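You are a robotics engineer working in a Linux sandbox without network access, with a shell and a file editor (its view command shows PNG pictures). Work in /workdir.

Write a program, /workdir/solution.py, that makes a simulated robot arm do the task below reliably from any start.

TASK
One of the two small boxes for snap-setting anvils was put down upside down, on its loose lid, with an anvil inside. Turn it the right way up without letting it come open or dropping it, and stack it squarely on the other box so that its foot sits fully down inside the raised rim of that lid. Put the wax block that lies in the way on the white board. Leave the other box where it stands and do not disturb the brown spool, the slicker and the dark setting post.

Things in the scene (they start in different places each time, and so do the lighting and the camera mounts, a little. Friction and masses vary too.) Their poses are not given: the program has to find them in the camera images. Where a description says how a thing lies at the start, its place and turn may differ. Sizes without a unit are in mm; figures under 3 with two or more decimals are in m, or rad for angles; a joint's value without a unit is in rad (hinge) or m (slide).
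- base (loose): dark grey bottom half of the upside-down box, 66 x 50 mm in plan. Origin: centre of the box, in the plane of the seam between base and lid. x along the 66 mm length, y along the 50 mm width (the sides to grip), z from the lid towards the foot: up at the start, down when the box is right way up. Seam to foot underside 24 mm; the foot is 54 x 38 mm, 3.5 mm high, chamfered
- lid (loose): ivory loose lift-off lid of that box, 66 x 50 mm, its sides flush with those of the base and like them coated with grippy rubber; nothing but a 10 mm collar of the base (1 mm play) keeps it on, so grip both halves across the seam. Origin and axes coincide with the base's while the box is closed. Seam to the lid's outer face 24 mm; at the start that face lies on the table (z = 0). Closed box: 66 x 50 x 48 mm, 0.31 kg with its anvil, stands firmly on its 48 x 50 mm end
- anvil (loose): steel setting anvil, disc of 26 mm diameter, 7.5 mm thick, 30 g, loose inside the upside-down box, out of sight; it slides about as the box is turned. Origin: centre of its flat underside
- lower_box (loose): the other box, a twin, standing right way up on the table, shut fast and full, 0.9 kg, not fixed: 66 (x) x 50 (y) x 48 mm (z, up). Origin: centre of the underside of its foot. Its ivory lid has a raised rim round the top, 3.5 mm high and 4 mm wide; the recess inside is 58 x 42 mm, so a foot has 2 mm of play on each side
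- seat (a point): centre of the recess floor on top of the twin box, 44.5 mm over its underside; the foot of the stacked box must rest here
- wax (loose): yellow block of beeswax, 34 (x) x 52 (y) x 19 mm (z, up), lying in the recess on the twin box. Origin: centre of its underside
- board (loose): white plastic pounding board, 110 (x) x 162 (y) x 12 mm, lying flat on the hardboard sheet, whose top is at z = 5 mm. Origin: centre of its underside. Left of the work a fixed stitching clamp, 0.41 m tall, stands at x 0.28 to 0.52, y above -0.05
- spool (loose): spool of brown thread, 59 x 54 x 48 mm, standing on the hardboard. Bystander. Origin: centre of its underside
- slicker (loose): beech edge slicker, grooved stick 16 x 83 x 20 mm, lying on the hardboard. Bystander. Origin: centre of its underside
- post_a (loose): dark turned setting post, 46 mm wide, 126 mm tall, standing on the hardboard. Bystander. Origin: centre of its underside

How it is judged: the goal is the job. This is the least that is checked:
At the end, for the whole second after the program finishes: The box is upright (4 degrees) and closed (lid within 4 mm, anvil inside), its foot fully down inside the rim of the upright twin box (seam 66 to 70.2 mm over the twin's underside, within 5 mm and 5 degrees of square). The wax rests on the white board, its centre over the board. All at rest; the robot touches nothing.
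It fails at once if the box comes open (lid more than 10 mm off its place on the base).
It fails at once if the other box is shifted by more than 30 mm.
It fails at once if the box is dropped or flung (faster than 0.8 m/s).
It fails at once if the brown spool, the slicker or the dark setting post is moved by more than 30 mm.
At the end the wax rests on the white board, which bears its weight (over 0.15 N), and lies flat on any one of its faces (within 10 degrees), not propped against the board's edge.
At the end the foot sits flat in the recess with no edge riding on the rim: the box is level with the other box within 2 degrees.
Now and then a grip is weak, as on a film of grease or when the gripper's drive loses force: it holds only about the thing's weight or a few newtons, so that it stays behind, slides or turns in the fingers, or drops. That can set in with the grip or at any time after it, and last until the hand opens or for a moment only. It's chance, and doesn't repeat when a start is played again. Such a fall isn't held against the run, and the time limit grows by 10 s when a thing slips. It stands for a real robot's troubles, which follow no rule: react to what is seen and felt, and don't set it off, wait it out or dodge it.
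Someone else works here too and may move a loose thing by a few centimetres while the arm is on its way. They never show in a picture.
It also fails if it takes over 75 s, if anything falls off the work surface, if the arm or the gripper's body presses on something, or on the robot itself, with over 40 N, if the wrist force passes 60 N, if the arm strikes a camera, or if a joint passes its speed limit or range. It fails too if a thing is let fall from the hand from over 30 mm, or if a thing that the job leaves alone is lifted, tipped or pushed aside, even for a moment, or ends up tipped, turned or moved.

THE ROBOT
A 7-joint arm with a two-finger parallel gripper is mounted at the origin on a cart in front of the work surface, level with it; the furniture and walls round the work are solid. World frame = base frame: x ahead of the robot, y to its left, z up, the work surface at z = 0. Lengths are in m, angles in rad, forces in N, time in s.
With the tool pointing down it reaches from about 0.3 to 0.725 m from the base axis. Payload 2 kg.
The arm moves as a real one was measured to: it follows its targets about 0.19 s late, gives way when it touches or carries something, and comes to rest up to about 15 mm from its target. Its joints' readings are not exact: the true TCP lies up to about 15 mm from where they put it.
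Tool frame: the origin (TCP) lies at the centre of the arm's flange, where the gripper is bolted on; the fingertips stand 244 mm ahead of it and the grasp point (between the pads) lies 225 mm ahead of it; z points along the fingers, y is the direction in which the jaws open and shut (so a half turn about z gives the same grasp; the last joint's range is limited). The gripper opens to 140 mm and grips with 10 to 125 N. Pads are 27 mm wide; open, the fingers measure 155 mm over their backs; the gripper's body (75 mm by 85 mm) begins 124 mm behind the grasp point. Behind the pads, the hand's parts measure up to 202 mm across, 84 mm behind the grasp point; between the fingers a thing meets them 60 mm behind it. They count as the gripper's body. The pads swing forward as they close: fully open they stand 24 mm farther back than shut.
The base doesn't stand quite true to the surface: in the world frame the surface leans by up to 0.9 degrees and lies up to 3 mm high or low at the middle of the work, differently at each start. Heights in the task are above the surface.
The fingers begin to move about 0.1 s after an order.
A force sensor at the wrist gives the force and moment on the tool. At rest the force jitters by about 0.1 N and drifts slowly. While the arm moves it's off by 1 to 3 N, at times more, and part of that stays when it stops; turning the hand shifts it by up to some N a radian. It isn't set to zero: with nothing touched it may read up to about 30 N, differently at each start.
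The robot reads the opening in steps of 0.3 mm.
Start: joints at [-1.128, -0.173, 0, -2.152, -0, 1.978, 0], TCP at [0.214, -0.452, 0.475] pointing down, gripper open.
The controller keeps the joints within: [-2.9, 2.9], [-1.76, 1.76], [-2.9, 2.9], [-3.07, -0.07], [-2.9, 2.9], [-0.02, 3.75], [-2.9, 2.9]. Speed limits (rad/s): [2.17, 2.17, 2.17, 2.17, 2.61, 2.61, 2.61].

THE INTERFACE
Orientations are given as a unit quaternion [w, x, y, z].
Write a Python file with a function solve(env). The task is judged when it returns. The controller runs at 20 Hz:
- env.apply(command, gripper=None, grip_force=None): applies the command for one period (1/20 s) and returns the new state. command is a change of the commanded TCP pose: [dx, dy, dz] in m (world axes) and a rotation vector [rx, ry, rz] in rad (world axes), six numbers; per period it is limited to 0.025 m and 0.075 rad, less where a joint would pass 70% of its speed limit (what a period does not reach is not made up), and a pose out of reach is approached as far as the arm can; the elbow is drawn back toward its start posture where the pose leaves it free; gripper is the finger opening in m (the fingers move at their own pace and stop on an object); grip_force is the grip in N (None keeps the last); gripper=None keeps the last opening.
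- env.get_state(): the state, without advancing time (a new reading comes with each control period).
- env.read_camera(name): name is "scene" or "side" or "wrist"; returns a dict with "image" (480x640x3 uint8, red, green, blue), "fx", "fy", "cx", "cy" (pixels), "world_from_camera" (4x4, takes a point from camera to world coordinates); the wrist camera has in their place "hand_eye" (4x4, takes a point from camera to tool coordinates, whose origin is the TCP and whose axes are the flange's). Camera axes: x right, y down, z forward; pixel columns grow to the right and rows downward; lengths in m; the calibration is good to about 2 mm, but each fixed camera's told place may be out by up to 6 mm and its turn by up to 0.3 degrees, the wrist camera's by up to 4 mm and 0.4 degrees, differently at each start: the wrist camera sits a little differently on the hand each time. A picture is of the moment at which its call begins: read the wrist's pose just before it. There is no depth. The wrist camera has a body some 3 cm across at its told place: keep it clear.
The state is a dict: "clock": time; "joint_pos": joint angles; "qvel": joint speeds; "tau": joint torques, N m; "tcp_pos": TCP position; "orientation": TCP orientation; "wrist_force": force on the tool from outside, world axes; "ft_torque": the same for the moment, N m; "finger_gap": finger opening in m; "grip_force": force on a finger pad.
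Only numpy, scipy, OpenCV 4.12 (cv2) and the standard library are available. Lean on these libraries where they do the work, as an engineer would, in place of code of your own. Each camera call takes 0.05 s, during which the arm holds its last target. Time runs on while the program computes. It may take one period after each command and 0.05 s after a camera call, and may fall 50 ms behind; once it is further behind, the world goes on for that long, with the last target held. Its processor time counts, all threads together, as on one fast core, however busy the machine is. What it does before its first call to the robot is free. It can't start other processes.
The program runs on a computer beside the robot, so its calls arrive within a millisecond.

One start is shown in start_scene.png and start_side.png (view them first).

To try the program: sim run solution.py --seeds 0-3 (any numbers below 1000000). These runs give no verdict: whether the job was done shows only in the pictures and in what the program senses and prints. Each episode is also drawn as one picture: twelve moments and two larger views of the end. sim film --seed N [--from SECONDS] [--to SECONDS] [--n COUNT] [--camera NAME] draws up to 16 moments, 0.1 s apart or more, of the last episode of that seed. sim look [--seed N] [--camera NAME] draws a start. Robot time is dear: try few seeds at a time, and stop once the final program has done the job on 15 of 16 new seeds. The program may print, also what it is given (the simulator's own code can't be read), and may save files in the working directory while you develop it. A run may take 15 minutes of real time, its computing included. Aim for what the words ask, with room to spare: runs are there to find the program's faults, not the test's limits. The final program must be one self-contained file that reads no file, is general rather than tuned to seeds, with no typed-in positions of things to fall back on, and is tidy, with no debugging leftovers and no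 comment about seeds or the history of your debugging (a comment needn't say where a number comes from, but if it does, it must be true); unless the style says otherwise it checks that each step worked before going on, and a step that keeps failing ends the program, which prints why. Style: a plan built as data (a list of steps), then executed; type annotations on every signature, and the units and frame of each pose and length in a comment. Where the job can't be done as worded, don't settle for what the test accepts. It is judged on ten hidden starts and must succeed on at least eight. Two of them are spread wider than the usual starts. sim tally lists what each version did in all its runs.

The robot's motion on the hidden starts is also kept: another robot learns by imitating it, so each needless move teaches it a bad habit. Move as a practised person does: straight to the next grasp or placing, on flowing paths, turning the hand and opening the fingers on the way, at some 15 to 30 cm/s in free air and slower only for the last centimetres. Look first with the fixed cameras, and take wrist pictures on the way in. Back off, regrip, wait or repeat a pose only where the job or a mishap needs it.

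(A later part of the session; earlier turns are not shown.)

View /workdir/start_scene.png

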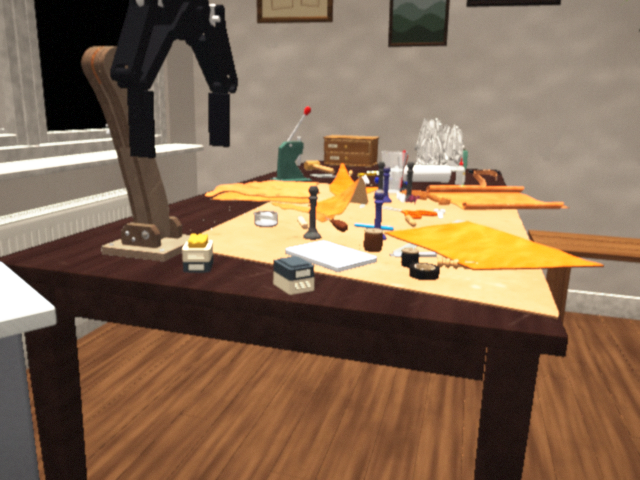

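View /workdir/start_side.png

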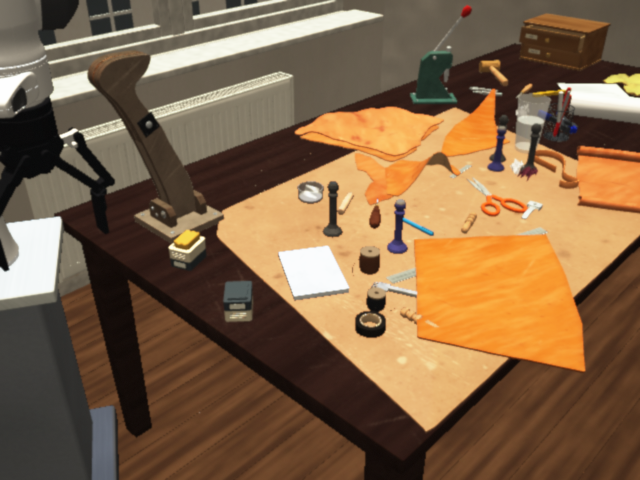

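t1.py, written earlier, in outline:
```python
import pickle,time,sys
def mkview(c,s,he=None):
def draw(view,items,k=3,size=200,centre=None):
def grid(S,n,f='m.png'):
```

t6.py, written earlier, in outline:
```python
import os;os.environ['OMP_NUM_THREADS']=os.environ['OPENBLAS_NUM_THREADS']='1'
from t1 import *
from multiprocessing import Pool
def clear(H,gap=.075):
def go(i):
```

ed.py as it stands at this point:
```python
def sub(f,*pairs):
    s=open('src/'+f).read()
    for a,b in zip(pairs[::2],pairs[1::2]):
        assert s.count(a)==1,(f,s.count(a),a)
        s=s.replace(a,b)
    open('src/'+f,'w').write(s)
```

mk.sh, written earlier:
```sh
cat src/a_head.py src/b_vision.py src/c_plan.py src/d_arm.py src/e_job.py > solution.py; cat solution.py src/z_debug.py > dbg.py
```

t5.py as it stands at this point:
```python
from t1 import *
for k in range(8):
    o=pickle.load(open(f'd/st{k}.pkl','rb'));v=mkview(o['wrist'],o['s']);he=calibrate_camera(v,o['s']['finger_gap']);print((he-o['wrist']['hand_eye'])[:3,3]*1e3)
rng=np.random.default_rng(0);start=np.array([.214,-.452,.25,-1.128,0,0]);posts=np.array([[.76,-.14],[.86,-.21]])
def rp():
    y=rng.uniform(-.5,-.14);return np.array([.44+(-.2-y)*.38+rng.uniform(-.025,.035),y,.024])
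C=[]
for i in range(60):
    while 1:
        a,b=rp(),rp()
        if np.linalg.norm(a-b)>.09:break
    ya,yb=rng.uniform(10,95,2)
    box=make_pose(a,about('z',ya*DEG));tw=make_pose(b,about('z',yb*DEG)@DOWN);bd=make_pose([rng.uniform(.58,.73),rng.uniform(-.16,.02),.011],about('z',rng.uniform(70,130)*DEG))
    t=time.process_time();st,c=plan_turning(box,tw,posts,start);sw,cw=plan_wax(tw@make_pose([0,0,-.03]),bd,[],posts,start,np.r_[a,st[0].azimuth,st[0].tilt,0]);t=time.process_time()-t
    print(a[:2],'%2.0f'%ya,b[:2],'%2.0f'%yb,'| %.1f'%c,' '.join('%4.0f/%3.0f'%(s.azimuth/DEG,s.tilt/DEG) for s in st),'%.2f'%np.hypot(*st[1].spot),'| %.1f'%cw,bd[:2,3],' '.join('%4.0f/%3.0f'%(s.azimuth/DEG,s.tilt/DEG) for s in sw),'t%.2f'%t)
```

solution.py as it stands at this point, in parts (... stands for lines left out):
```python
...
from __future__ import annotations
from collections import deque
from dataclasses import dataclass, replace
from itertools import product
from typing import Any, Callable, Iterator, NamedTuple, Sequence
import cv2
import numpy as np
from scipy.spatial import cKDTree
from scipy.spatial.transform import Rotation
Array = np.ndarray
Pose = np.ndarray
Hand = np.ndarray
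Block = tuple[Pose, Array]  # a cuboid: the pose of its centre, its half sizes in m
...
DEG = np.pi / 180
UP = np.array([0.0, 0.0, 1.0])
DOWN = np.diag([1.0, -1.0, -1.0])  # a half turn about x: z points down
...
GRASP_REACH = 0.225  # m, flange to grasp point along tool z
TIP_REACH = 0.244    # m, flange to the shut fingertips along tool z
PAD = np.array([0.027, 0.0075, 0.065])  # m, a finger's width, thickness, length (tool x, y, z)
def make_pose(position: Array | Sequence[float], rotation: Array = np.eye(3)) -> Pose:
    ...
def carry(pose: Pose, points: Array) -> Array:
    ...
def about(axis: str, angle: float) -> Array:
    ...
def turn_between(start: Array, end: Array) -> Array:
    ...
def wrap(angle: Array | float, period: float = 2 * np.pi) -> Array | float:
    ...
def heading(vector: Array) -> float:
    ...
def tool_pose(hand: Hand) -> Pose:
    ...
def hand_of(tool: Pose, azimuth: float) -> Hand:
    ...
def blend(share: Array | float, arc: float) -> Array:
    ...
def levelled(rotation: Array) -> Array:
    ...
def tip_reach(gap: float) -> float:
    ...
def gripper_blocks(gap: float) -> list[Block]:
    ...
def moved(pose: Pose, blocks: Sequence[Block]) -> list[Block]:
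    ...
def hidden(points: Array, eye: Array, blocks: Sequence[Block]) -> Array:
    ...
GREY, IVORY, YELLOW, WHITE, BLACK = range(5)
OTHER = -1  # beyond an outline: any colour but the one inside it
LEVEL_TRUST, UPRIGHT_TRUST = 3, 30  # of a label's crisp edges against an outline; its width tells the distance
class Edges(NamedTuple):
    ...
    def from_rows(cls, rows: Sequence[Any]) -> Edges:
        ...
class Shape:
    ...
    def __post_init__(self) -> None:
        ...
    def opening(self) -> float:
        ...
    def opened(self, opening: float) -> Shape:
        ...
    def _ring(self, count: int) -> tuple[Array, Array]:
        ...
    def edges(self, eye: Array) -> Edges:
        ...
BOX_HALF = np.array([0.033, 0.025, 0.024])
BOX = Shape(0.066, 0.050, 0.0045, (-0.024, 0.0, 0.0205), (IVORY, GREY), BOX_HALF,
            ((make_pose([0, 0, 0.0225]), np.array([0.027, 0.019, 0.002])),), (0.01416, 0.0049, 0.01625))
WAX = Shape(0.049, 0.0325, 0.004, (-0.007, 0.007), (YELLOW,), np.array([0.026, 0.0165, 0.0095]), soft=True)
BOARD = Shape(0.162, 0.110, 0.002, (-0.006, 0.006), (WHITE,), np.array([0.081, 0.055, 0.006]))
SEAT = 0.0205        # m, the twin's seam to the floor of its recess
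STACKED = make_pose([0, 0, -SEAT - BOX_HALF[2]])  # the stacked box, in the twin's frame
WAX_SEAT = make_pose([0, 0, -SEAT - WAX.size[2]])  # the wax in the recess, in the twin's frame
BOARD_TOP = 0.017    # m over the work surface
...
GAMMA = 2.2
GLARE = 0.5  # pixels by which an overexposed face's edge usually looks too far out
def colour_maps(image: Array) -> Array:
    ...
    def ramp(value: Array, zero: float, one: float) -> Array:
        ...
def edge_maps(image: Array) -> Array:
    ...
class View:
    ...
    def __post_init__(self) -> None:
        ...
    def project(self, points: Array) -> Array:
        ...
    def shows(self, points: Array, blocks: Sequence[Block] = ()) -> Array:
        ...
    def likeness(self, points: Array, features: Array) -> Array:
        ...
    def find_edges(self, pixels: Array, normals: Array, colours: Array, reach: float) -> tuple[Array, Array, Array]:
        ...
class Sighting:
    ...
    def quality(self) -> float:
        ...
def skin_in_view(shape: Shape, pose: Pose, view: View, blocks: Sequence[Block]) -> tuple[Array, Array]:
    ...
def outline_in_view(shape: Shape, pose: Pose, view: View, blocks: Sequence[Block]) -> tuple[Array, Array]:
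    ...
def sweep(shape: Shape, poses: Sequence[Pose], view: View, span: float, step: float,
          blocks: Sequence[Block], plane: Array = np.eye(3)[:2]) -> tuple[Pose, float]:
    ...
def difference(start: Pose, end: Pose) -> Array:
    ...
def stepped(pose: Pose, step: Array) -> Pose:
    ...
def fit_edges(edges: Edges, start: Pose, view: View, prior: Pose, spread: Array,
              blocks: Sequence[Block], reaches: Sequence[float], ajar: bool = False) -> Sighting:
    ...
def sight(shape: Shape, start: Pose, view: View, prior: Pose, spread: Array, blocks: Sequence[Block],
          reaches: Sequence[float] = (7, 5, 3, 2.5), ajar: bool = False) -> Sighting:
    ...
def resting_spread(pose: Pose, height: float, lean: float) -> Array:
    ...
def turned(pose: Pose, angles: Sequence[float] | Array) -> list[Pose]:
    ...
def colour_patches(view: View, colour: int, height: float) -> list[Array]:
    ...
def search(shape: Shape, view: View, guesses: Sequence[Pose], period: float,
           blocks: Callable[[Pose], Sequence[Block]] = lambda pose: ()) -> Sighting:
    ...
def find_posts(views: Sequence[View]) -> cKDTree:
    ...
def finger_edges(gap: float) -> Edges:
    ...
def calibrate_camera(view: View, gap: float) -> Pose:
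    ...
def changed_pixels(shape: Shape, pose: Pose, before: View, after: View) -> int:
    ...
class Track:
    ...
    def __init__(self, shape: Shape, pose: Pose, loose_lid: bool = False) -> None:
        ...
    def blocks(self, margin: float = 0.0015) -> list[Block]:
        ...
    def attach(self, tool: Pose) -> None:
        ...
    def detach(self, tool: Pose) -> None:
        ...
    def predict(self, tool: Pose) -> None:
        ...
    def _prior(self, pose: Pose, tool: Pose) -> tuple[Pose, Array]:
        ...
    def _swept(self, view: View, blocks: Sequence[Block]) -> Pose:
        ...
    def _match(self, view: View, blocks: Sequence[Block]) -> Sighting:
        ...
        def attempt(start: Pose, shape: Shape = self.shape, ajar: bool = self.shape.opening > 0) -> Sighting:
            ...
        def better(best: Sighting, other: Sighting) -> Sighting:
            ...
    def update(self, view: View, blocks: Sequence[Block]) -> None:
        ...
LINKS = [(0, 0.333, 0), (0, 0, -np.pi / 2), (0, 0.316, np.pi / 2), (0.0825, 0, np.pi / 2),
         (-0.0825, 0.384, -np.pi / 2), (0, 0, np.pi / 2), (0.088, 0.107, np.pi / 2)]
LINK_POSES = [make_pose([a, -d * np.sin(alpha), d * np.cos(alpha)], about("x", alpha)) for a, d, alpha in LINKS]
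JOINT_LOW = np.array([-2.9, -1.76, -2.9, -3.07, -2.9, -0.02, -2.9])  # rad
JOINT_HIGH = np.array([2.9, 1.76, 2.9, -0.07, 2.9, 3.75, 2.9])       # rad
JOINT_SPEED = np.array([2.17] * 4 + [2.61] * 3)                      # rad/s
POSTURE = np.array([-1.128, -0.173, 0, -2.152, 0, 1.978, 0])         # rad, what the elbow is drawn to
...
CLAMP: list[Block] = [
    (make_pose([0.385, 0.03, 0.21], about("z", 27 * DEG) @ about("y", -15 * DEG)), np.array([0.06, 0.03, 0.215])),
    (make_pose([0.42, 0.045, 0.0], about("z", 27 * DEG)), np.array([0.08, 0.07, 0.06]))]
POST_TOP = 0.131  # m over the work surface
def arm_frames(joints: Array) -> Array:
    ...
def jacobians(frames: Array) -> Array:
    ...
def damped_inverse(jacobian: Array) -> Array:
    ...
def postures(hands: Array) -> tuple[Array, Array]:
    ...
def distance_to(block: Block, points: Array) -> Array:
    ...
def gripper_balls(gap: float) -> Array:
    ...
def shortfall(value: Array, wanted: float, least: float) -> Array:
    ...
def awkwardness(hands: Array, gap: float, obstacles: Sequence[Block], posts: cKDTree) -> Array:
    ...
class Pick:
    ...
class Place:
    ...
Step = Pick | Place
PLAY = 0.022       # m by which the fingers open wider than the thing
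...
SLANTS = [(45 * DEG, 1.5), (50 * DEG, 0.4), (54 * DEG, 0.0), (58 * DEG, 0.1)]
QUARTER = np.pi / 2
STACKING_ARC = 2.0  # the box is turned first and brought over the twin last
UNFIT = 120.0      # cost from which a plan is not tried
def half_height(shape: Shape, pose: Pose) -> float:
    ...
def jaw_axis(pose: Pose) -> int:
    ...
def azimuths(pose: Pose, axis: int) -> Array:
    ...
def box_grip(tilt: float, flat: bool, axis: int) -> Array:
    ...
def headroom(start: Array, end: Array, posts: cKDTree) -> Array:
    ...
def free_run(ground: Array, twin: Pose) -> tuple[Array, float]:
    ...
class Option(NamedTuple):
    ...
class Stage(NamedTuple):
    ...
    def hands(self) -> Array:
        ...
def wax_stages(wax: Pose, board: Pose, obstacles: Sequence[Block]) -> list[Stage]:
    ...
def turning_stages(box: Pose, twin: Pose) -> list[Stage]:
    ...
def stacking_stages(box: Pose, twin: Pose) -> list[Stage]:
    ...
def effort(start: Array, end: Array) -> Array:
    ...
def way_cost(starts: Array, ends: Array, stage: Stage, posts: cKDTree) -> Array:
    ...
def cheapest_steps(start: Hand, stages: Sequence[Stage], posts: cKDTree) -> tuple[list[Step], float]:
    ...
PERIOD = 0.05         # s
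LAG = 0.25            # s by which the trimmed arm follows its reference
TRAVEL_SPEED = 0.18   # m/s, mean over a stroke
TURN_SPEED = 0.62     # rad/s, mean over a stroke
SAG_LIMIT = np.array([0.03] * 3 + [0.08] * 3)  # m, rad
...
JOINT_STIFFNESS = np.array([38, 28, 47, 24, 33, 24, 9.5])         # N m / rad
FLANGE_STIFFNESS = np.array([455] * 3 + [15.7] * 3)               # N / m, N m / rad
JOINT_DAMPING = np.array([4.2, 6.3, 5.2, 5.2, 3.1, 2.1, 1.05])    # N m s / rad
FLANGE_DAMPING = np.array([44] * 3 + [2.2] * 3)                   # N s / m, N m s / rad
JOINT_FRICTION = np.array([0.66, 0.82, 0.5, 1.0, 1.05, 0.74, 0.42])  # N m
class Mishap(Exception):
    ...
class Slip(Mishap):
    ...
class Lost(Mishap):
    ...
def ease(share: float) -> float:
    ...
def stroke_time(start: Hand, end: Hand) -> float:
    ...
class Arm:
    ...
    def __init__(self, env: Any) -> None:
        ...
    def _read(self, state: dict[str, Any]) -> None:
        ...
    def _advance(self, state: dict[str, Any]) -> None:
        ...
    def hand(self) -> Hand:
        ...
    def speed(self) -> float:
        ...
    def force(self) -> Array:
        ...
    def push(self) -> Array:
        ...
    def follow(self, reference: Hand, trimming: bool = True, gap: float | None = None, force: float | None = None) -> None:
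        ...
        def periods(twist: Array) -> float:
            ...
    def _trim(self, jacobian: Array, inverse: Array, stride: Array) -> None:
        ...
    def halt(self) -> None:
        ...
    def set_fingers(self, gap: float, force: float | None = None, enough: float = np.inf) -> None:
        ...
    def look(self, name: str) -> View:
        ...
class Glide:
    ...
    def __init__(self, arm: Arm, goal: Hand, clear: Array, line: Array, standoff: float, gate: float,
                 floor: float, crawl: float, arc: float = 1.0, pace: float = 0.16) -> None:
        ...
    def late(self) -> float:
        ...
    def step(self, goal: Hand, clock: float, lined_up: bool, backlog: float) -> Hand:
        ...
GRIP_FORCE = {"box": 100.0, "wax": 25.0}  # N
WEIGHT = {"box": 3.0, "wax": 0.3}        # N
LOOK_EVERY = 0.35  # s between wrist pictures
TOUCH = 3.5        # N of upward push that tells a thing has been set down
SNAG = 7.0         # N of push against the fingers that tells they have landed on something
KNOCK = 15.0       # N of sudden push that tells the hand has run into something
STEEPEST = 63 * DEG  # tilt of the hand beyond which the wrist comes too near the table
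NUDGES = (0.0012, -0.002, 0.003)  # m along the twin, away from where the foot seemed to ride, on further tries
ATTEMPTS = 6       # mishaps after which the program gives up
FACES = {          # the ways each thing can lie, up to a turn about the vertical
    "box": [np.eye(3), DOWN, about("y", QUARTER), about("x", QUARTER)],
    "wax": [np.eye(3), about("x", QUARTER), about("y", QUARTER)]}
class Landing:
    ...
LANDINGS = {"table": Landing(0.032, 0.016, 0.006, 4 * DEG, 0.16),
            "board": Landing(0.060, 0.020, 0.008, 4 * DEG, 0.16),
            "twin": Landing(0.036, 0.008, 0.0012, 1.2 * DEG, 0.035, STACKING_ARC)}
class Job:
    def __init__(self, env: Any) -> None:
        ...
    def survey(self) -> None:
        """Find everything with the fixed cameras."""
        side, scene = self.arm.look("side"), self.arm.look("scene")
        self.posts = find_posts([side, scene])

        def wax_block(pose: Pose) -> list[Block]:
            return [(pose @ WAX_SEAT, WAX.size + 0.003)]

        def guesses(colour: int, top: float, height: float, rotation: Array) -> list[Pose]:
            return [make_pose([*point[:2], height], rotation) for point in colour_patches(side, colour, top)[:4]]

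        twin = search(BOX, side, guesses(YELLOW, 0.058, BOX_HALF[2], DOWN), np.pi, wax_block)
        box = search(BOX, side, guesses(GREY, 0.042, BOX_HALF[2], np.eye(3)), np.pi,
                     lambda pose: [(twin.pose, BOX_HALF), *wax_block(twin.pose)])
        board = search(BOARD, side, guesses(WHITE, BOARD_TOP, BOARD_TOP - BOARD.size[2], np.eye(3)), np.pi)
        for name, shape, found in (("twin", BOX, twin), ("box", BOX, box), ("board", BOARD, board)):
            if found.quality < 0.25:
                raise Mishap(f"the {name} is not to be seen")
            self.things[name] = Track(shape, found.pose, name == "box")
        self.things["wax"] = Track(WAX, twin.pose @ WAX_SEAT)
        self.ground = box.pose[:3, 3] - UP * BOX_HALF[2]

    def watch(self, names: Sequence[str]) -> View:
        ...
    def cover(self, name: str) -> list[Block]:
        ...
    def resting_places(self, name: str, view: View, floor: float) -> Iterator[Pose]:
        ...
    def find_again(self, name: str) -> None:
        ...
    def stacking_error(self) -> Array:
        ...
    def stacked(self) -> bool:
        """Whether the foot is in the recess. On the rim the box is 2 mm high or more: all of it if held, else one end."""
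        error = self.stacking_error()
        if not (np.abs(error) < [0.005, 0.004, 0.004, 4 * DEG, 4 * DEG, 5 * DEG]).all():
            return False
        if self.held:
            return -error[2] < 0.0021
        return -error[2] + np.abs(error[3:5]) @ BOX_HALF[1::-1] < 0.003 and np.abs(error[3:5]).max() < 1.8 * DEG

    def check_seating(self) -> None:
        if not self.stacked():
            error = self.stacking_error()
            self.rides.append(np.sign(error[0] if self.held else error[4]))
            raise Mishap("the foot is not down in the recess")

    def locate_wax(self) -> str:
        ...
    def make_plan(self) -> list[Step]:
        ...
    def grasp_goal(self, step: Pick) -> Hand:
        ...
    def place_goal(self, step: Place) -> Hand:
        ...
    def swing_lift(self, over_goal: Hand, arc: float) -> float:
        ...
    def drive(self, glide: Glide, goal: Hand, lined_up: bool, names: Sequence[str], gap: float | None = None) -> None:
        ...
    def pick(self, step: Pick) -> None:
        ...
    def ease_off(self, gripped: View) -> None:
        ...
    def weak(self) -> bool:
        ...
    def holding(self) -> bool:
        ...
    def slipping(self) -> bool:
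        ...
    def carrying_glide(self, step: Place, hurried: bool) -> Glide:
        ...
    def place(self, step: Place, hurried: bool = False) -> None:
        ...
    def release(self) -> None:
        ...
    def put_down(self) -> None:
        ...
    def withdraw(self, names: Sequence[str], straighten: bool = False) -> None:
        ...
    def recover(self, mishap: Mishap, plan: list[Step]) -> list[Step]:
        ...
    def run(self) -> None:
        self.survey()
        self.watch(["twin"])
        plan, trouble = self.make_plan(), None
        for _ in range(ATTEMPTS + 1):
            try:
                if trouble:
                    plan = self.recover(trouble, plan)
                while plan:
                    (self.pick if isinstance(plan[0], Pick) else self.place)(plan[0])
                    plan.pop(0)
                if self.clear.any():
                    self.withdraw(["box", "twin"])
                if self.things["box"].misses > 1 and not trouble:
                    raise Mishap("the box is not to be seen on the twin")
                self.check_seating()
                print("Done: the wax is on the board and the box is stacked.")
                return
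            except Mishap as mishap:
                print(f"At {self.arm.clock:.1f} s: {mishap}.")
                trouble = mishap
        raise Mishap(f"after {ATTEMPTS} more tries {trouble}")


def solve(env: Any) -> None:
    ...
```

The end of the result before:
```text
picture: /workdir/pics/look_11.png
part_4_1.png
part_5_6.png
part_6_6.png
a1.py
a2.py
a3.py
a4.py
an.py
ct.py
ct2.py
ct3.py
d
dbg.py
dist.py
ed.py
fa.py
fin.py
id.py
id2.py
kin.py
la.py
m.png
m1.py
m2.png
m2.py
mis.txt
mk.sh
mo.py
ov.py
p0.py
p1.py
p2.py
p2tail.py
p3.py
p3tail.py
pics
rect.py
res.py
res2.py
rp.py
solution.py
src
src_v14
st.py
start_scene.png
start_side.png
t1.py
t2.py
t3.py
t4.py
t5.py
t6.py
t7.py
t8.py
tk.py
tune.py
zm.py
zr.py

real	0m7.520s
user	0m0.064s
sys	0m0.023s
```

```bash
cd /workdir; mkdir -p lk; cp pics/look_11.png lk/500.png; for s in $(seq 501 535); do f=$(sim look --seed $s --camera side | awk '{print $2}'); cp $f lk/$s.png; done; cat > sv.py <<'E'
from t1 import *
import glob
o=pickle.load(open('d/st0.pkl','rb'));S=[]
for f in sorted(glob.glob('lk/*.png')):
    c=dict(o['side']);c['image']=np.ascontiguousarray(cv2.imread(f)[...,::-1]);v=mkview(c,o['s'])
    wb=lambda p:[(p@WAX_SEAT,WAX.size+.003)]
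    g=lambda col,top,h,R:[make_pose([*p[:2],h],R) for p in colour_patches(v,col,top)[:4]]
    tw=search(BOX,v,g(YELLOW,.058,.024,DOWN),np.pi,wb);bx=search(BOX,v,g(GREY,.042,.024,np.eye(3)),np.pi,lambda p:[(tw.pose,BOX_HALF),*wb(tw.pose)]);bd=search(BOARD,v,g(WHITE,.017,.011,np.eye(3)),np.pi)
    print(f,c['image'].shape,*['%s %3.0f q%.2f |'%((r.pose[:2,3]*1e3).round(),heading(r.pose[:3,0])/DEG%180,r.quality) for r in(tw,bx,bd)])
    im=draw(v,[(BOX,tw.pose,[]),(BOX,bx.pose,[]),(BOARD,bd.pose,[])],1,300,v.project(np.array([.56,-.28,.02])));cv2.putText(im,f[3:6],(5,20),0,.7,(255,255,255),2);S.append(im)
grid(S,6)
E
python3 sv.py
```

View /workdir/m.png

```text
lk/500.png (480, 640, 3) [ 432. -239.]  62 q0.66 | [ 492. -373.]  63 q0.77 | [ 648. -222.]  94 q0.53 |
lk/501.png (480, 640, 3) [ 514. -354.]  66 q0.67 | [ 465. -177.]  65 q0.81 | [ 678. -122.] 108 q0.63 |
lk/502.png (480, 640, 3) [ 466. -337.]  53 q0.54 | [ 520. -420.]  55 q0.42 | [ 629. -160.] 107 q0.67 |
lk/503.png (480, 640, 3) [ 447. -172.]  70 q0.44 | [ 479. -331.]  54 q0.62 | [ 632. -125.]  80 q0.75 |
lk/504.png (480, 640, 3) [ 451. -207.]  82 q0.69 | [ 543. -432.]  48 q0.80 | [ 672. -176.] 104 q0.60 |
lk/505.png (480, 640, 3) [ 459. -233.]  53 q0.44 | [ 529. -389.]  69 q0.67 | [621. -11.]  85 q0.71 |
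lk/506.png (480, 640, 3) [ 518. -348.]  67 q0.52 | [ 438. -250.]  35 q0.65 | [ 651. -252.]  71 q0.58 |
lk/507.png (480, 640, 3) [ 509. -468.]  41 q0.63 | [ 445. -196.]  46 q0.80 | [ 625. -117.]  77 q0.87 |
lk/508.png (480, 640, 3) [ 488. -253.]  51 q0.68 | [ 503. -394.]  33 q0.77 | [605. -36.] 105 q0.60 |
lk/509.png (480, 640, 3) [ 453. -172.]  58 q0.42 | [ 546. -448.]  47 q0.54 | [ 620. -100.]  78 q0.75 |
lk/510.png (480, 640, 3) [ 516. -443.]  65 q0.50 | [ 439. -167.]  66 q0.74 | [616. -31.]  74 q0.85 |
lk/511.png (480, 640, 3) [ 495. -389.]  33 q0.72 | [ 396. -176.]  58 q0.75 | [613. -80.]  87 q0.81 |
lk/512.png (480, 640, 3) [ 523. -458.]  55 q0.64 | [ 494. -345.]  46 q0.81 | [ 633. -130.] 119 q0.58 |
lk/513.png (480, 640, 3) [ 433. -191.]  63 q0.44 | [ 519. -374.]  67 q0.71 | [ 674. -198.]  93 q0.80 |
lk/514.png (480, 640, 3) [ 535. -452.]  34 q0.53 | [ 461. -291.]  26 q0.75 | [ 657. -181.]  96 q0.61 |
lk/515.png (480, 640, 3) [ 475. -288.]  52 q0.68 | [ 549. -408.]  80 q0.72 | [ 664. -245.]  95 q0.69 |
lk/516.png (480, 640, 3) [ 440. -177.]  53 q0.53 | [ 521. -367.]  56 q0.53 | [ 696. -135.]  92 q0.58 |
lk/517.png (480, 640, 3) [ 447. -210.]  32 q0.63 | [ 484. -336.]  34 q0.79 | [654. -18.] 121 q0.42 |
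lk/518.png (480, 640, 3) [ 509. -453.]  53 q0.59 | [ 454. -285.]  42 q0.80 | [ 617. -161.] 114 q0.78 |
lk/519.png (480, 640, 3) [ 528. -431.]  44 q0.71 | [ 422. -226.]  70 q0.74 | [ 652. -216.]  80 q0.73 |
lk/520.png (480, 640, 3) [ 497. -354.]  42 q0.60 | [ 467. -231.]  60 q0.62 | [ 710. -142.]  97 q0.55 |
lk/521.png (480, 640, 3) [ 424. -232.]  51 q0.41 | [ 452. -340.]  33 q0.53 | [ 591. -113.] 113 q0.63 |
lk/522.png (480, 640, 3) [ 429. -253.]  29 q0.67 | [ 516. -347.]  63 q0.67 | [ 681. -121.]  74 q0.72 |
lk/523.png (480, 640, 3) [459. -77.]  61 q0.39 | [ 520. -388.]  44 q0.73 | [ 678. -168.]  92 q0.66 |
lk/524.png (480, 640, 3) [430. -85.]  75 q0.64 | [ 531. -351.]  60 q0.77 | [659.  20.] 134 q0.52 |
lk/525.png (480, 640, 3) [ 465. -259.]  41 q0.52 | [ 505. -350.]  56 q0.77 | [678. -28.] 116 q0.69 |
lk/526.png (480, 640, 3) [ 531. -410.]  55 q0.40 | [ 436. -109.]  82 q0.73 | [635. -19.]  90 q0.76 |
lk/527.png (480, 640, 3) [ 390. -149.]  70 q0.33 | [ 472. -296.]  48 q0.67 | [661. -57.] 119 q0.55 |
lk/528.png (480, 640, 3) [ 529. -387.]  49 q0.55 | [ 435. -190.]  47 q0.84 | [ 684. -190.]  76 q0.76 |
lk/529.png (480, 640, 3) [ 529. -385.]  78 q0.69 | [ 436. -233.]  53 q0.82 | [611. -93.]  92 q0.95 |
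lk/530.png (480, 640, 3) [ 437. -182.]  57 q0.60 | [ 497. -379.]  47 q0.66 | [635. -39.] 127 q0.62 |
lk/531.png (480, 640, 3) [ 510. -450.]  55 q0.50 | [ 413. -156.]  58 q0.68 | [ 601. -190.]  91 q0.81 |
lk/532.png (480, 640, 3) [ 481. -374.]  76 q0.58 | [ 450. -182.]  87 q0.59 | [ 597. -184.] 110 q0.58 |
lk/533.png (480, 640, 3) [ 498. -424.]  50 q0.76 | [ 439. -293.]  27 q0.84 | [611. -45.]  95 q0.86 |
lk/534.png (480, 640, 3) [ 541. -388.]  49 q0.67 | [ 481. -263.]  53 q0.81 | [618. -42.] 106 q0.67 |
lk/535.png (480, 640, 3) [ 538. -426.]  41 q0.72 | [ 516. -299.]  65 q0.74 | [ 676. -159.]  83 q0.69 |
```

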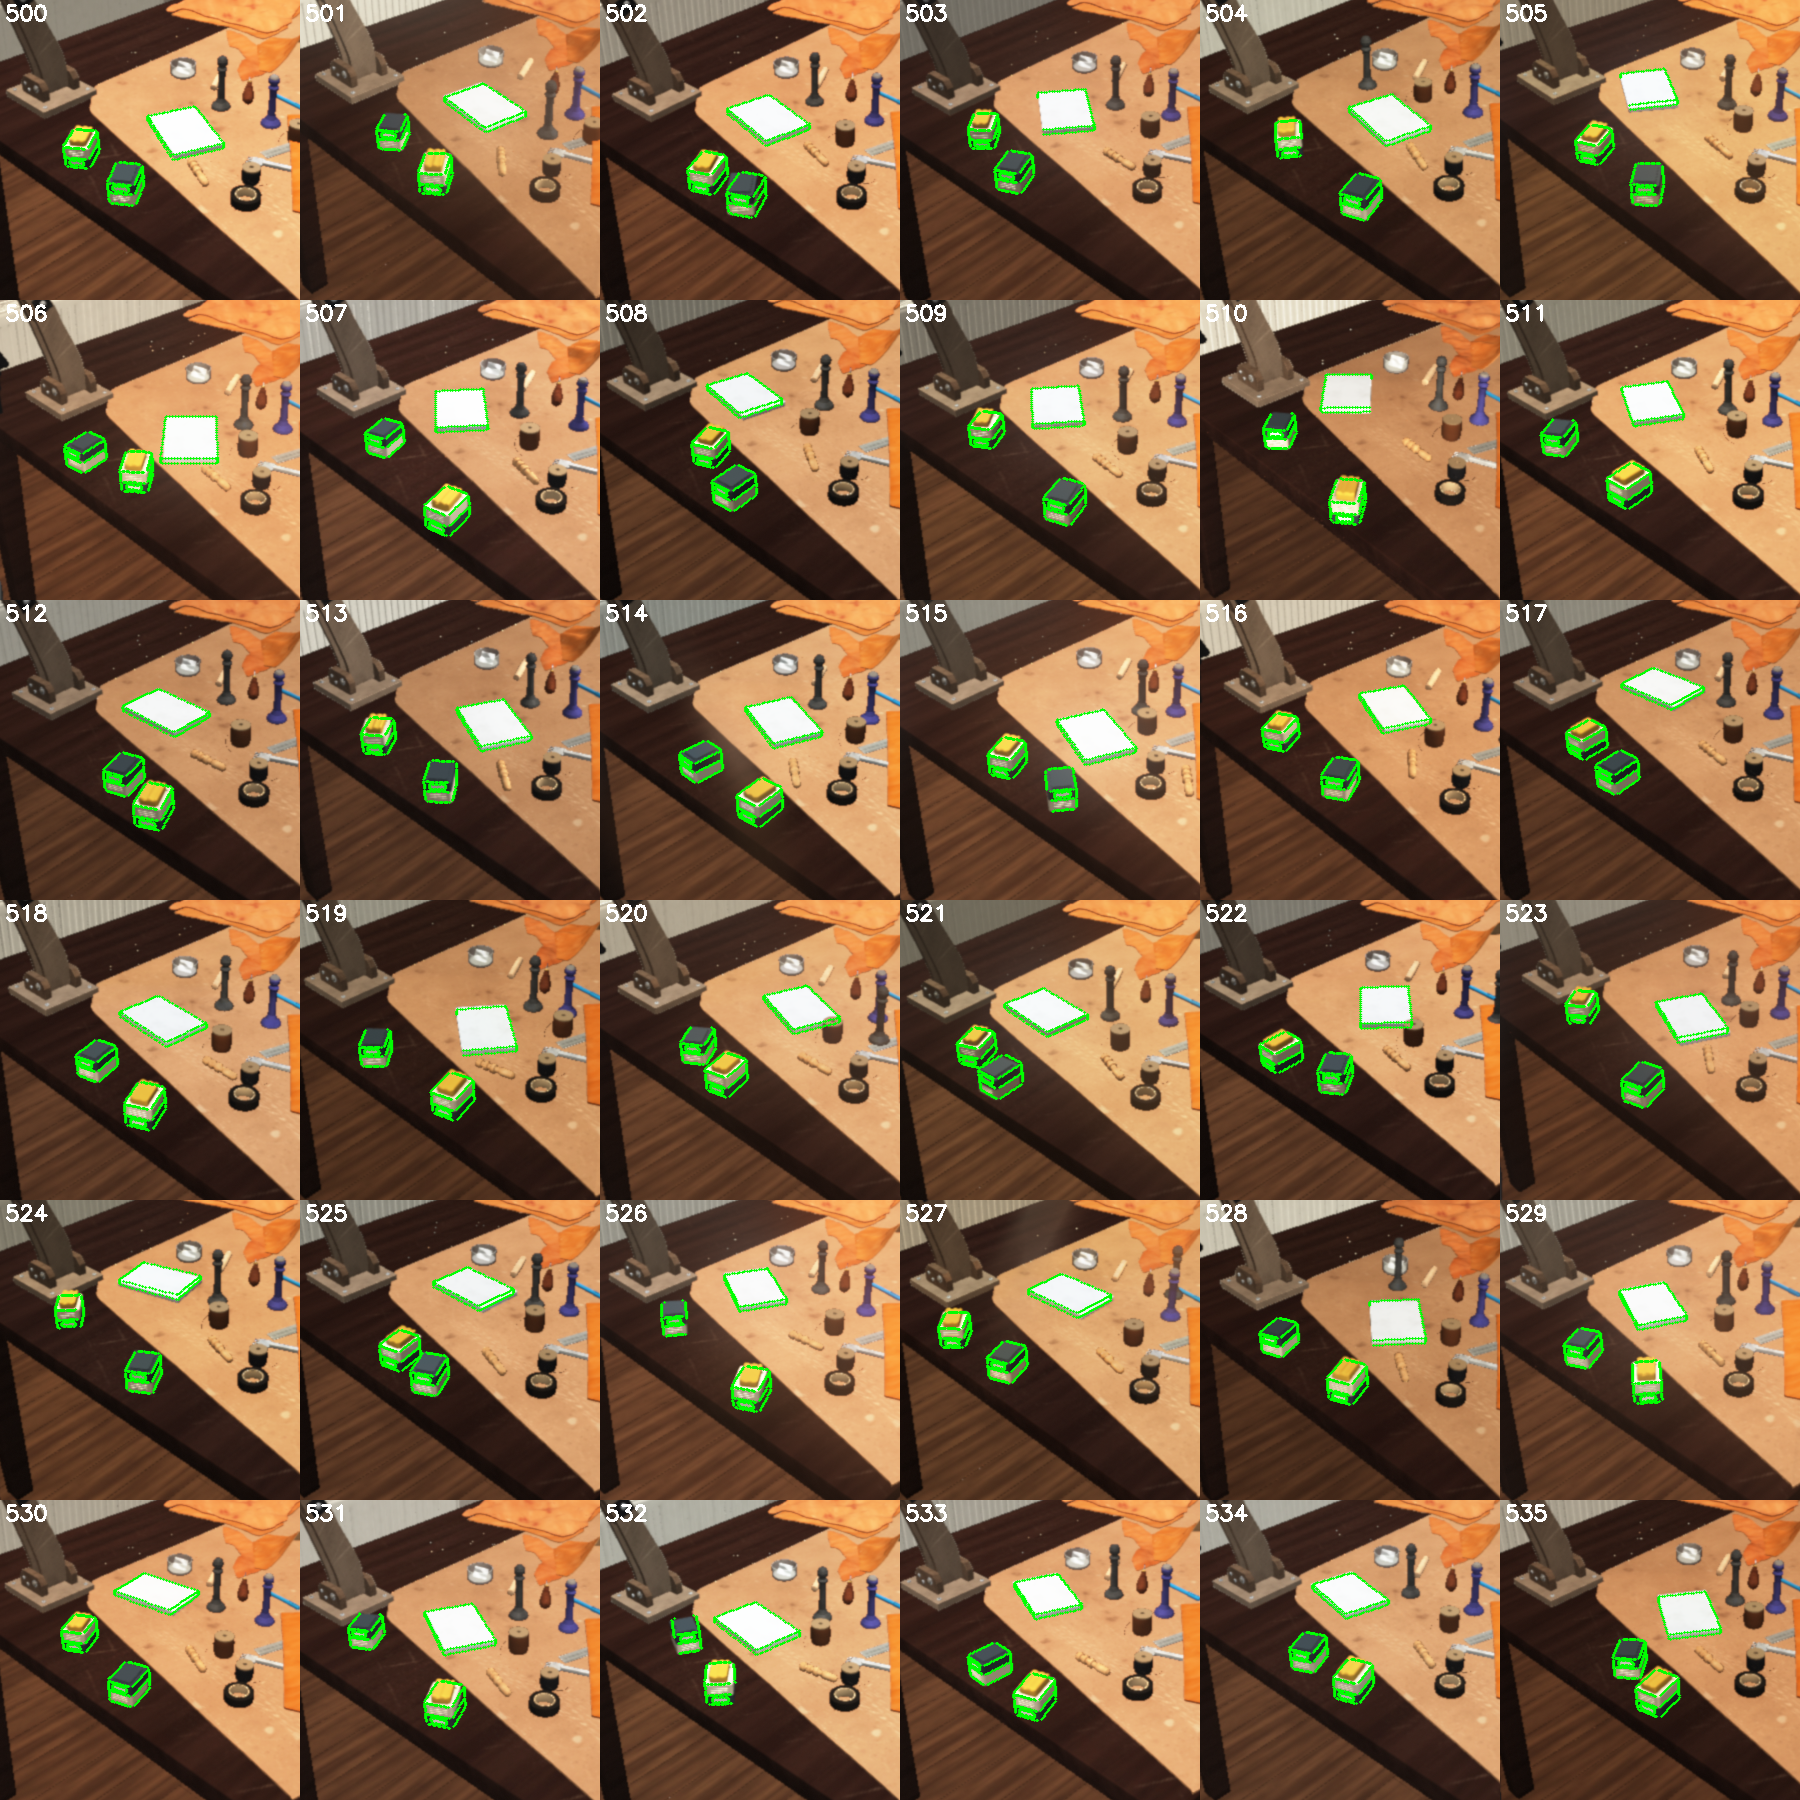

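```bash
cd /workdir; cat >> sv.py <<'E'
E
sed -i 's/^    im=draw/    pickle.dump((tw.pose,bx.pose,bd.pose),open(f[:-3]+"pk","wb"));im=draw/' sv.py; python3 sv.py >/dev/null; cat > t9.py <<'E'
from t6 import *
import glob
for f in sorted(glob.glob('lk/*.pk')):
    tw,box,bd=pickle.load(open(f,'rb'));ST=wax_stages(tw@WAX_SEAT,bd,[(box,BOX_HALF)])+turning_stages(box,tw);S,c=cheapest_steps(start,ST,posts)
    H=[start]+[g.hands()[[o.step for o in g.options].index(s)] for g,s in zip(ST,S)];out=[]
    for n,(u,v) in enumerate(zip(H,H[1:])):
        s=np.linspace(0,1,15)[:,None];h=u+blend(s,ST[n].arc)*(v-u);h[:,2]+=(0.04 if n!=4 else 0)*np.minimum(1,6*np.minimum(s,1-s))[:,0];k=clear(h,ST[n].gap);out.append([k[0].min(),k[1].min(),k[2].max()])
    out=np.array(out);print(f[3:6],'%5.1f'%c,' '.join('%4.0f/%3.0f'%(s.azimuth/DEG,s.tilt/DEG) for s in S),'run %.2f'%S[3].spot[0],(out[:,0]*1e3).round().astype(int),'jm %.2f miss %.0f'%(out[:,1].min(),out[:,2].max()*1e3))
E
python3 t9.py
```

```text
500   7.0 -118/  0 -118/  0 -117/ 58 -117/-32 -117/ 36   62/-54 run 0.00 [ 62  61  61  56  56 106] jm 0.39 miss 0
501  10.2 -114/ 18 -114/ 18 -115/ 58   25/-32   25/ 32   66/-58 run 0.04 [158  61  61  43  12  12] jm 0.47 miss 0
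502   7.5 -127/  0 -127/  0 -125/ 54 -125/-36 -125/ 36   53/-54 run 0.00 [116  54  54  50  50 136] jm 0.52 miss 0
503   7.7 -110/ 18 -110/ 18 -126/ 54   -6/-36   -6/ 36   70/-54 run 0.04 [67 63 63 37 54 80] jm 0.36 miss 0
504   8.1  -98/  9 -128/  9 -132/ 54 -112/-36 -112/ 36   82/-54 run 0.04 [ 70  60  60  55  55 134] jm 0.38 miss 0
505  12.7 -127/ 18  -97/ 18 -111/ 50 -111/-40 -111/ 36   53/-54 run 0.00 [ 97  25  25  41  41 102] jm 0.41 miss 0
506   7.5 -113/  0 -143/  0 -145/ 58   15/-32   15/ 36   67/-54 run 0.00 [118  59  59  59  51  51] jm 0.39 miss 0
507   8.5 -139/  9 -139/  9 -134/ 58 -134/-32 -134/ 40 -139/-50 run 0.16 [172  41  41  62  62  34] jm 0.59 miss 0
508   9.8 -129/ 18  -99/ 18 -147/ 54   33/-36   33/ 32   51/-58 run 0.00 [111  35  35 139  59  59] jm 0.43 miss 0
509   9.2 -122/ 18 -122/ 18 -133/ 54 -113/-36 -113/ 32   58/-58 run 0.04 [ 58  52  52  54  54 108] jm 0.33 miss 0
510  10.8 -115/ 18  -85/ 18 -114/ 58 -134/-32 -134/ 45 -115/-45 run 0.16 [184  39  39  47  47  31] jm 0.54 miss 0
511   8.5 -147/ 18 -117/ 18 -122/ 54   -2/-36   -2/ 36   33/-54 run 0.12 [168  44  44  46  45  45] jm 0.34 miss 0
512   9.9 -125/  9 -125/  9 -134/ 54 -134/-36 -134/ 45 -125/-45 run 0.00 [166  54  54  46  46  24] jm 0.65 miss 0
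513   8.6 -117/  9 -117/  9 -113/ 50    7/-40    7/ 32   63/-58 run 0.08 [53 53 62 65 79 80] jm 0.33 miss 0
514   7.6 -146/  0 -146/  0 -154/ 54    6/-36    6/ 32   34/-58 run 0.04 [141  55  55  73  63  63] jm 0.54 miss 0
515  16.0   52/  0   52/  0   80/ 45   60/-45   60/ 32   52/-58 run 0.00 [97 66 13 13 51 51] jm 0.46 miss 0
516   8.3 -127/ 18 -127/ 18 -124/ 58 -124/-32 -124/ 36   53/-54 run 0.00 [59 59 64 56 56 73] jm 0.34 miss 0
517  10.8 -148/ 18  -88/ 18 -146/ 54   14/-36   14/ 36   32/-54 run 0.00 [60 39 39 93 52 52] jm 0.32 miss 0
518   8.1 -127/  0 -127/  0 -138/ 54    2/-36    2/ 36   53/-54 run 0.04 [148  53  53  71  57  57] jm 0.51 miss 0
519   7.2 -136/  0 -136/  0 -110/ 54   10/-36   10/ 32   44/-58 run 0.12 [137  63  63  84  52  52] jm 0.57 miss 0
520  11.4 -138/ 18 -138/ 18 -120/ 50   20/-40   20/ 32   42/-58 run 0.00 [154  60  60  39  40  40] jm 0.40 miss 0
521   8.0 -129/ 18 -129/ 18 -147/ 54   13/-36   13/ 36   51/-54 run 0.00 [96 50 50 98 60 60] jm 0.36 miss 0
522   8.5 -151/  9 -121/  9 -117/ 58 -117/-32 -117/ 36   29/-54 run 0.00 [78 53 53 45 45 67] jm 0.33 miss 0
523  26.6 -119/ 18 -119/ 18 -136/ 58 -116/-32 -116/ 36   61/-54 run 0.00 [ 7  7 72 63 63 32] jm 0.32 miss 0
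524  24.5 -105/ 18  -75/ 18 -120/ 58 -120/-32 -120/ 36   75/-54 run 0.00 [14 14 17 50 50 37] jm 0.30 miss 0
525  10.5 -139/ 18  -79/ 18 -124/ 54   16/-36   16/ 32   41/-58 run 0.00 [103  29  29 112  59  59] jm 0.37 miss 0
526  10.1 -125/ 18  -95/ 18  -98/ 58    2/-32    2/ 32   55/-58 run 0.20 [170  33  33  52  17  17] jm 0.55 miss 0
527  10.0 -110/ 18  -80/ 18 -132/ 54    8/-36    8/ 32   70/-58 run 0.04 [62 41 41 52 59 59] jm 0.25 miss 0
528   7.8 -131/  9 -131/  9 -133/ 58    7/-32    7/ 32   49/-58 run 0.08 [146  62  62  43  42  42] jm 0.44 miss 0
529  18.2 -102/ 18 -102/ 18 -127/ 58 -147/-32 -147/ 45 -102/-45 run 0.04 [160  58  58  38  38  10] jm 0.44 miss 0
530   9.8 -123/ 18  -93/ 18 -133/ 54    7/-36    7/ 36   57/-54 run 0.08 [65 44 44 71 79 79] jm 0.34 miss 0
531   8.2 -125/  0 -125/  0 -122/ 54   -2/-36   -2/ 36   55/-54 run 0.16 [147  62  62  52  37  37] jm 0.42 miss 0
532   9.0 -104/  0 -104/  0  -93/ 54    7/-36    7/ 40   76/-50 run 0.08 [132  61  61  45  25  25] jm 0.41 miss 0
533  10.0 -130/ 18 -100/ 18 -153/ 54    7/-36    7/ 36   50/-54 run 0.00 [182  37  37  69  59  59] jm 0.40 miss 0
534   9.7 -131/ 18 -101/ 18 -127/ 54   13/-36   13/ 32   49/-58 run 0.00 [161  37  37  48  49  49] jm 0.49 miss 0
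535  10.9 -139/  9 -139/  9 -115/ 45   45/-45   45/ 32   41/-58 run 0.00 [152  63  63  89  40  40] jm 0.64 miss 0
```

```bash
cd /workdir; python3 - <<'E'
from ed import sub
sub('e_job.py','found.quality < 0.25','found.quality < 0.2','''                print("Done: the wax is on the board and the box is stacked.")
''','''                error = self.stacking_error()
                print(f"Done: the wax is on the board and the box is stacked, {np.round(error[:3] * 1000, 1)} mm and "
                      f"{np.round(error[3:] / DEG, 1)} degrees off its seat as the wrist camera sees it.")
''')
E
sh mk.sh; sim run dbg.py --seeds 523,526,502,529; awk 'length>120{print FILENAME":"FNR": "$0}' src/[a-e]*.py; python3 -m pyflakes solution.py
```

```text
seed 523: ran (27.76 s, 0.61 s of it while the program computed)
  peaks (forces smoothed over 0.04 s; joint_speed as a share of its limit): {'wrist_N': 7.11, 'joint_speed': 0.5}
  printed:
    0.35 pick wax  -110/18 
    3.73 place wax board -110/18 
    6.13 release  
    6.38 pick box  -133/54 
       changed 0 gap 45.2 l0 -16.7 bite -13.2
    10.88 place box table -113/-36 
    14.13 release  
    14.33 pick box  -113/36 
       changed 0 gap 45.2 l0 17.8 bite -14.0
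    17.75 place box twin 70/-54 
    24.90 release  [-1.  -0.2 -1.2 -0.1  0.3  0.1]
    25.10 withdraw  
    Done: the wax is on the board and the box is stacked, [-1.   0.4 -0.8] mm and [-0.1  0.4  0.5] degrees off its seat as the wrist camera sees it.
    end 26.2 open -0.0 wax on board [-1.  0. 26.] [-1.   0.4 -0.8 -0.1  0.4  0.5]
    log 20
seed 526: ran (31.43 s, 0.58 s of it while the program computed)
  peaks (forces smoothed over 0.04 s; joint_speed as a share of its limit): {'wrist_N': 10.14, 'joint_speed': 0.48}; upsets: ['board was moved 27 mm at 4.8 s']
  printed:
    0.33 pick wax  -117/18 
    3.36 place wax board -87/18 
    6.41 release  
    6.66 pick box  -96/58 
       changed 0 gap 45.2 l0 -15.3 bite -14.0
    10.86 place box table -136/-32 
    14.46 release  
    14.66 pick box  -136/45 
       changed 0 gap 46.1 l0 19.2 bite -10.0
    18.37 place box twin -117/-45 
    At 22.4 s: the foot is not down in the recess.
    22.37 place box twin -117/-45 
    At 23.7 s: the foot is not down in the recess.
    23.72 place box twin -117/-45 
    At 25.6 s: the foot is not down in the recess.
    25.62 place box twin -117/-45 
    At 27.5 s: the foot is not down in the recess.
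    27.47 place box twin -117/-45 
    28.62 release  [-1.1  0.7 -1.7 -0.2 -0.5 -0.1]
    28.82 withdraw  
    Done: the wax is on the board and the box is stacked, [-0.4  0.2 -2.2] mm and [ 0.1 -1.   0.3] degrees off its seat as the wrist camera sees it.
    end 29.9 open -0.0 wax on board [-40.  13.  28.] [-0.4  0.2 -2.2  0.1 -1.   0.3]
    log 23
seed 502: ran (28.44 s, 0.49 s of it while the program computed)
  peaks (forces smoothed over 0.04 s; joint_speed as a share of its limit): {'wrist_N': 4.73, 'joint_speed': 0.51}; upsets: ['board was moved 20 mm at 2.1 s']
  printed:
    0.38 pick wax  -123/9 
    3.21 place wax board -123/9 
    5.86 release  
    6.11 pick box  -113/50 
       changed 0 gap 45.5 l0 -16.6 bite -12.8
    11.01 place box table -93/-40 
    14.71 release  
    14.91 pick box  -93/32 
       changed 0 gap 44.9 l0 17.1 bite -16.1
    18.88 place box twin 57/-58 
    25.68 release  [-0.6 -0.6 -0.5 -0.1  0.3 -0.1]
    25.88 withdraw  
    Done: the wax is on the board and the box is stacked, [-1.  -0.2 -0.5] mm and [0.2 0.2 0.3] degrees off its seat as the wrist camera sees it.
    end 26.9 open -0.0 wax on board [-41.  15.  21.] [-1.  -0.2 -0.5  0.2  0.2  0.3]
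    log 21
seed 529: ran (28.52 s, 0.57 s of it while the program computed)
  peaks (forces smoothed over 0.04 s; joint_speed as a share of its limit): {'wrist_N': 4.83, 'joint_speed': 0.47}; upsets: ['board was moved 34 mm at 4.8 s']
  printed:
    0.36 pick wax  -101/18 
    3.60 place wax board -101/18 
    6.20 release  
    6.45 pick box  -126/58 
       changed 0 gap 45.2 l0 -15.6 bite -13.8
    10.70 place box table -146/-32 
    14.25 release  
    14.45 pick box  -146/45 
       changed 0 gap 46.1 l0 18.6 bite -9.4
    18.30 place box twin -101/-45 
    At 22.5 s: the foot is not down in the recess.
    22.46 place box twin -101/-45 
    At 23.9 s: the foot is not down in the recess.
    23.86 place box twin -101/-45 
    25.71 release  [ 0.8 -0.3 -1.8 -0.1 -0.1 -0. ]
    25.91 withdraw  
    Done: the wax is on the board and the box is stacked, [ 0.4 -0.3 -1.2] mm and [-0.2 -0.7  0.1] degrees off its seat as the wrist camera sees it.
    end 27.0 open 0.0 wax on board [-20.  -1.  28.] [ 0.4 -0.3 -1.2 -0.2 -0.7  0.1]
    log 22
seed 502 drawn, picture: /workdir/pics/film_38_502.png
seed 523 drawn, picture: /workdir/pics/film_38_523.png
seed 526 drawn, picture: /workdir/pics/film_38_526.png
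seed 529 drawn, picture: /workdir/pics/film_38_529.png
4 run
src/b_vision.py:133:         ramp(not_red, 0.74, 0.86) * ramp(blueness, 0.84, 0.94) * np.maximum(ramp(green, 190, 160), bluish) * ramp(green, 22, 34),
src/b_vision.py:185:         profile = cv2.remap(self.image, grid, None, cv2.INTER_LINEAR, borderMode=cv2.BORDER_REPLICATE).astype(np.float32)
src/b_vision.py:374:     found = fit_edges(finger_edges(gap), told, replace(view, blocks=[]), told, np.full(6, 0.004), (), (12, 9, 6, 4, 3, 2.5))
src/d_arm.py:95:     def follow(self, reference: Hand, trimming: bool = True, gap: float | None = None, force: float | None = None) -> None:
src/d_arm.py:195:         self.aim += lack / max(1.0, np.linalg.norm(lack[:3]) / (0.12 * elapsed), np.linalg.norm(lack[3:]) / (0.5 * elapsed))
src/e_job.py:84:         return [block for other, track in self.things.items() if other not in (name, "board") for block in track.blocks()]
src/e_job.py:120:         """Whether the foot is in the recess. On the rim the box is 2 mm high or more: all of it if held, else one end."""
```

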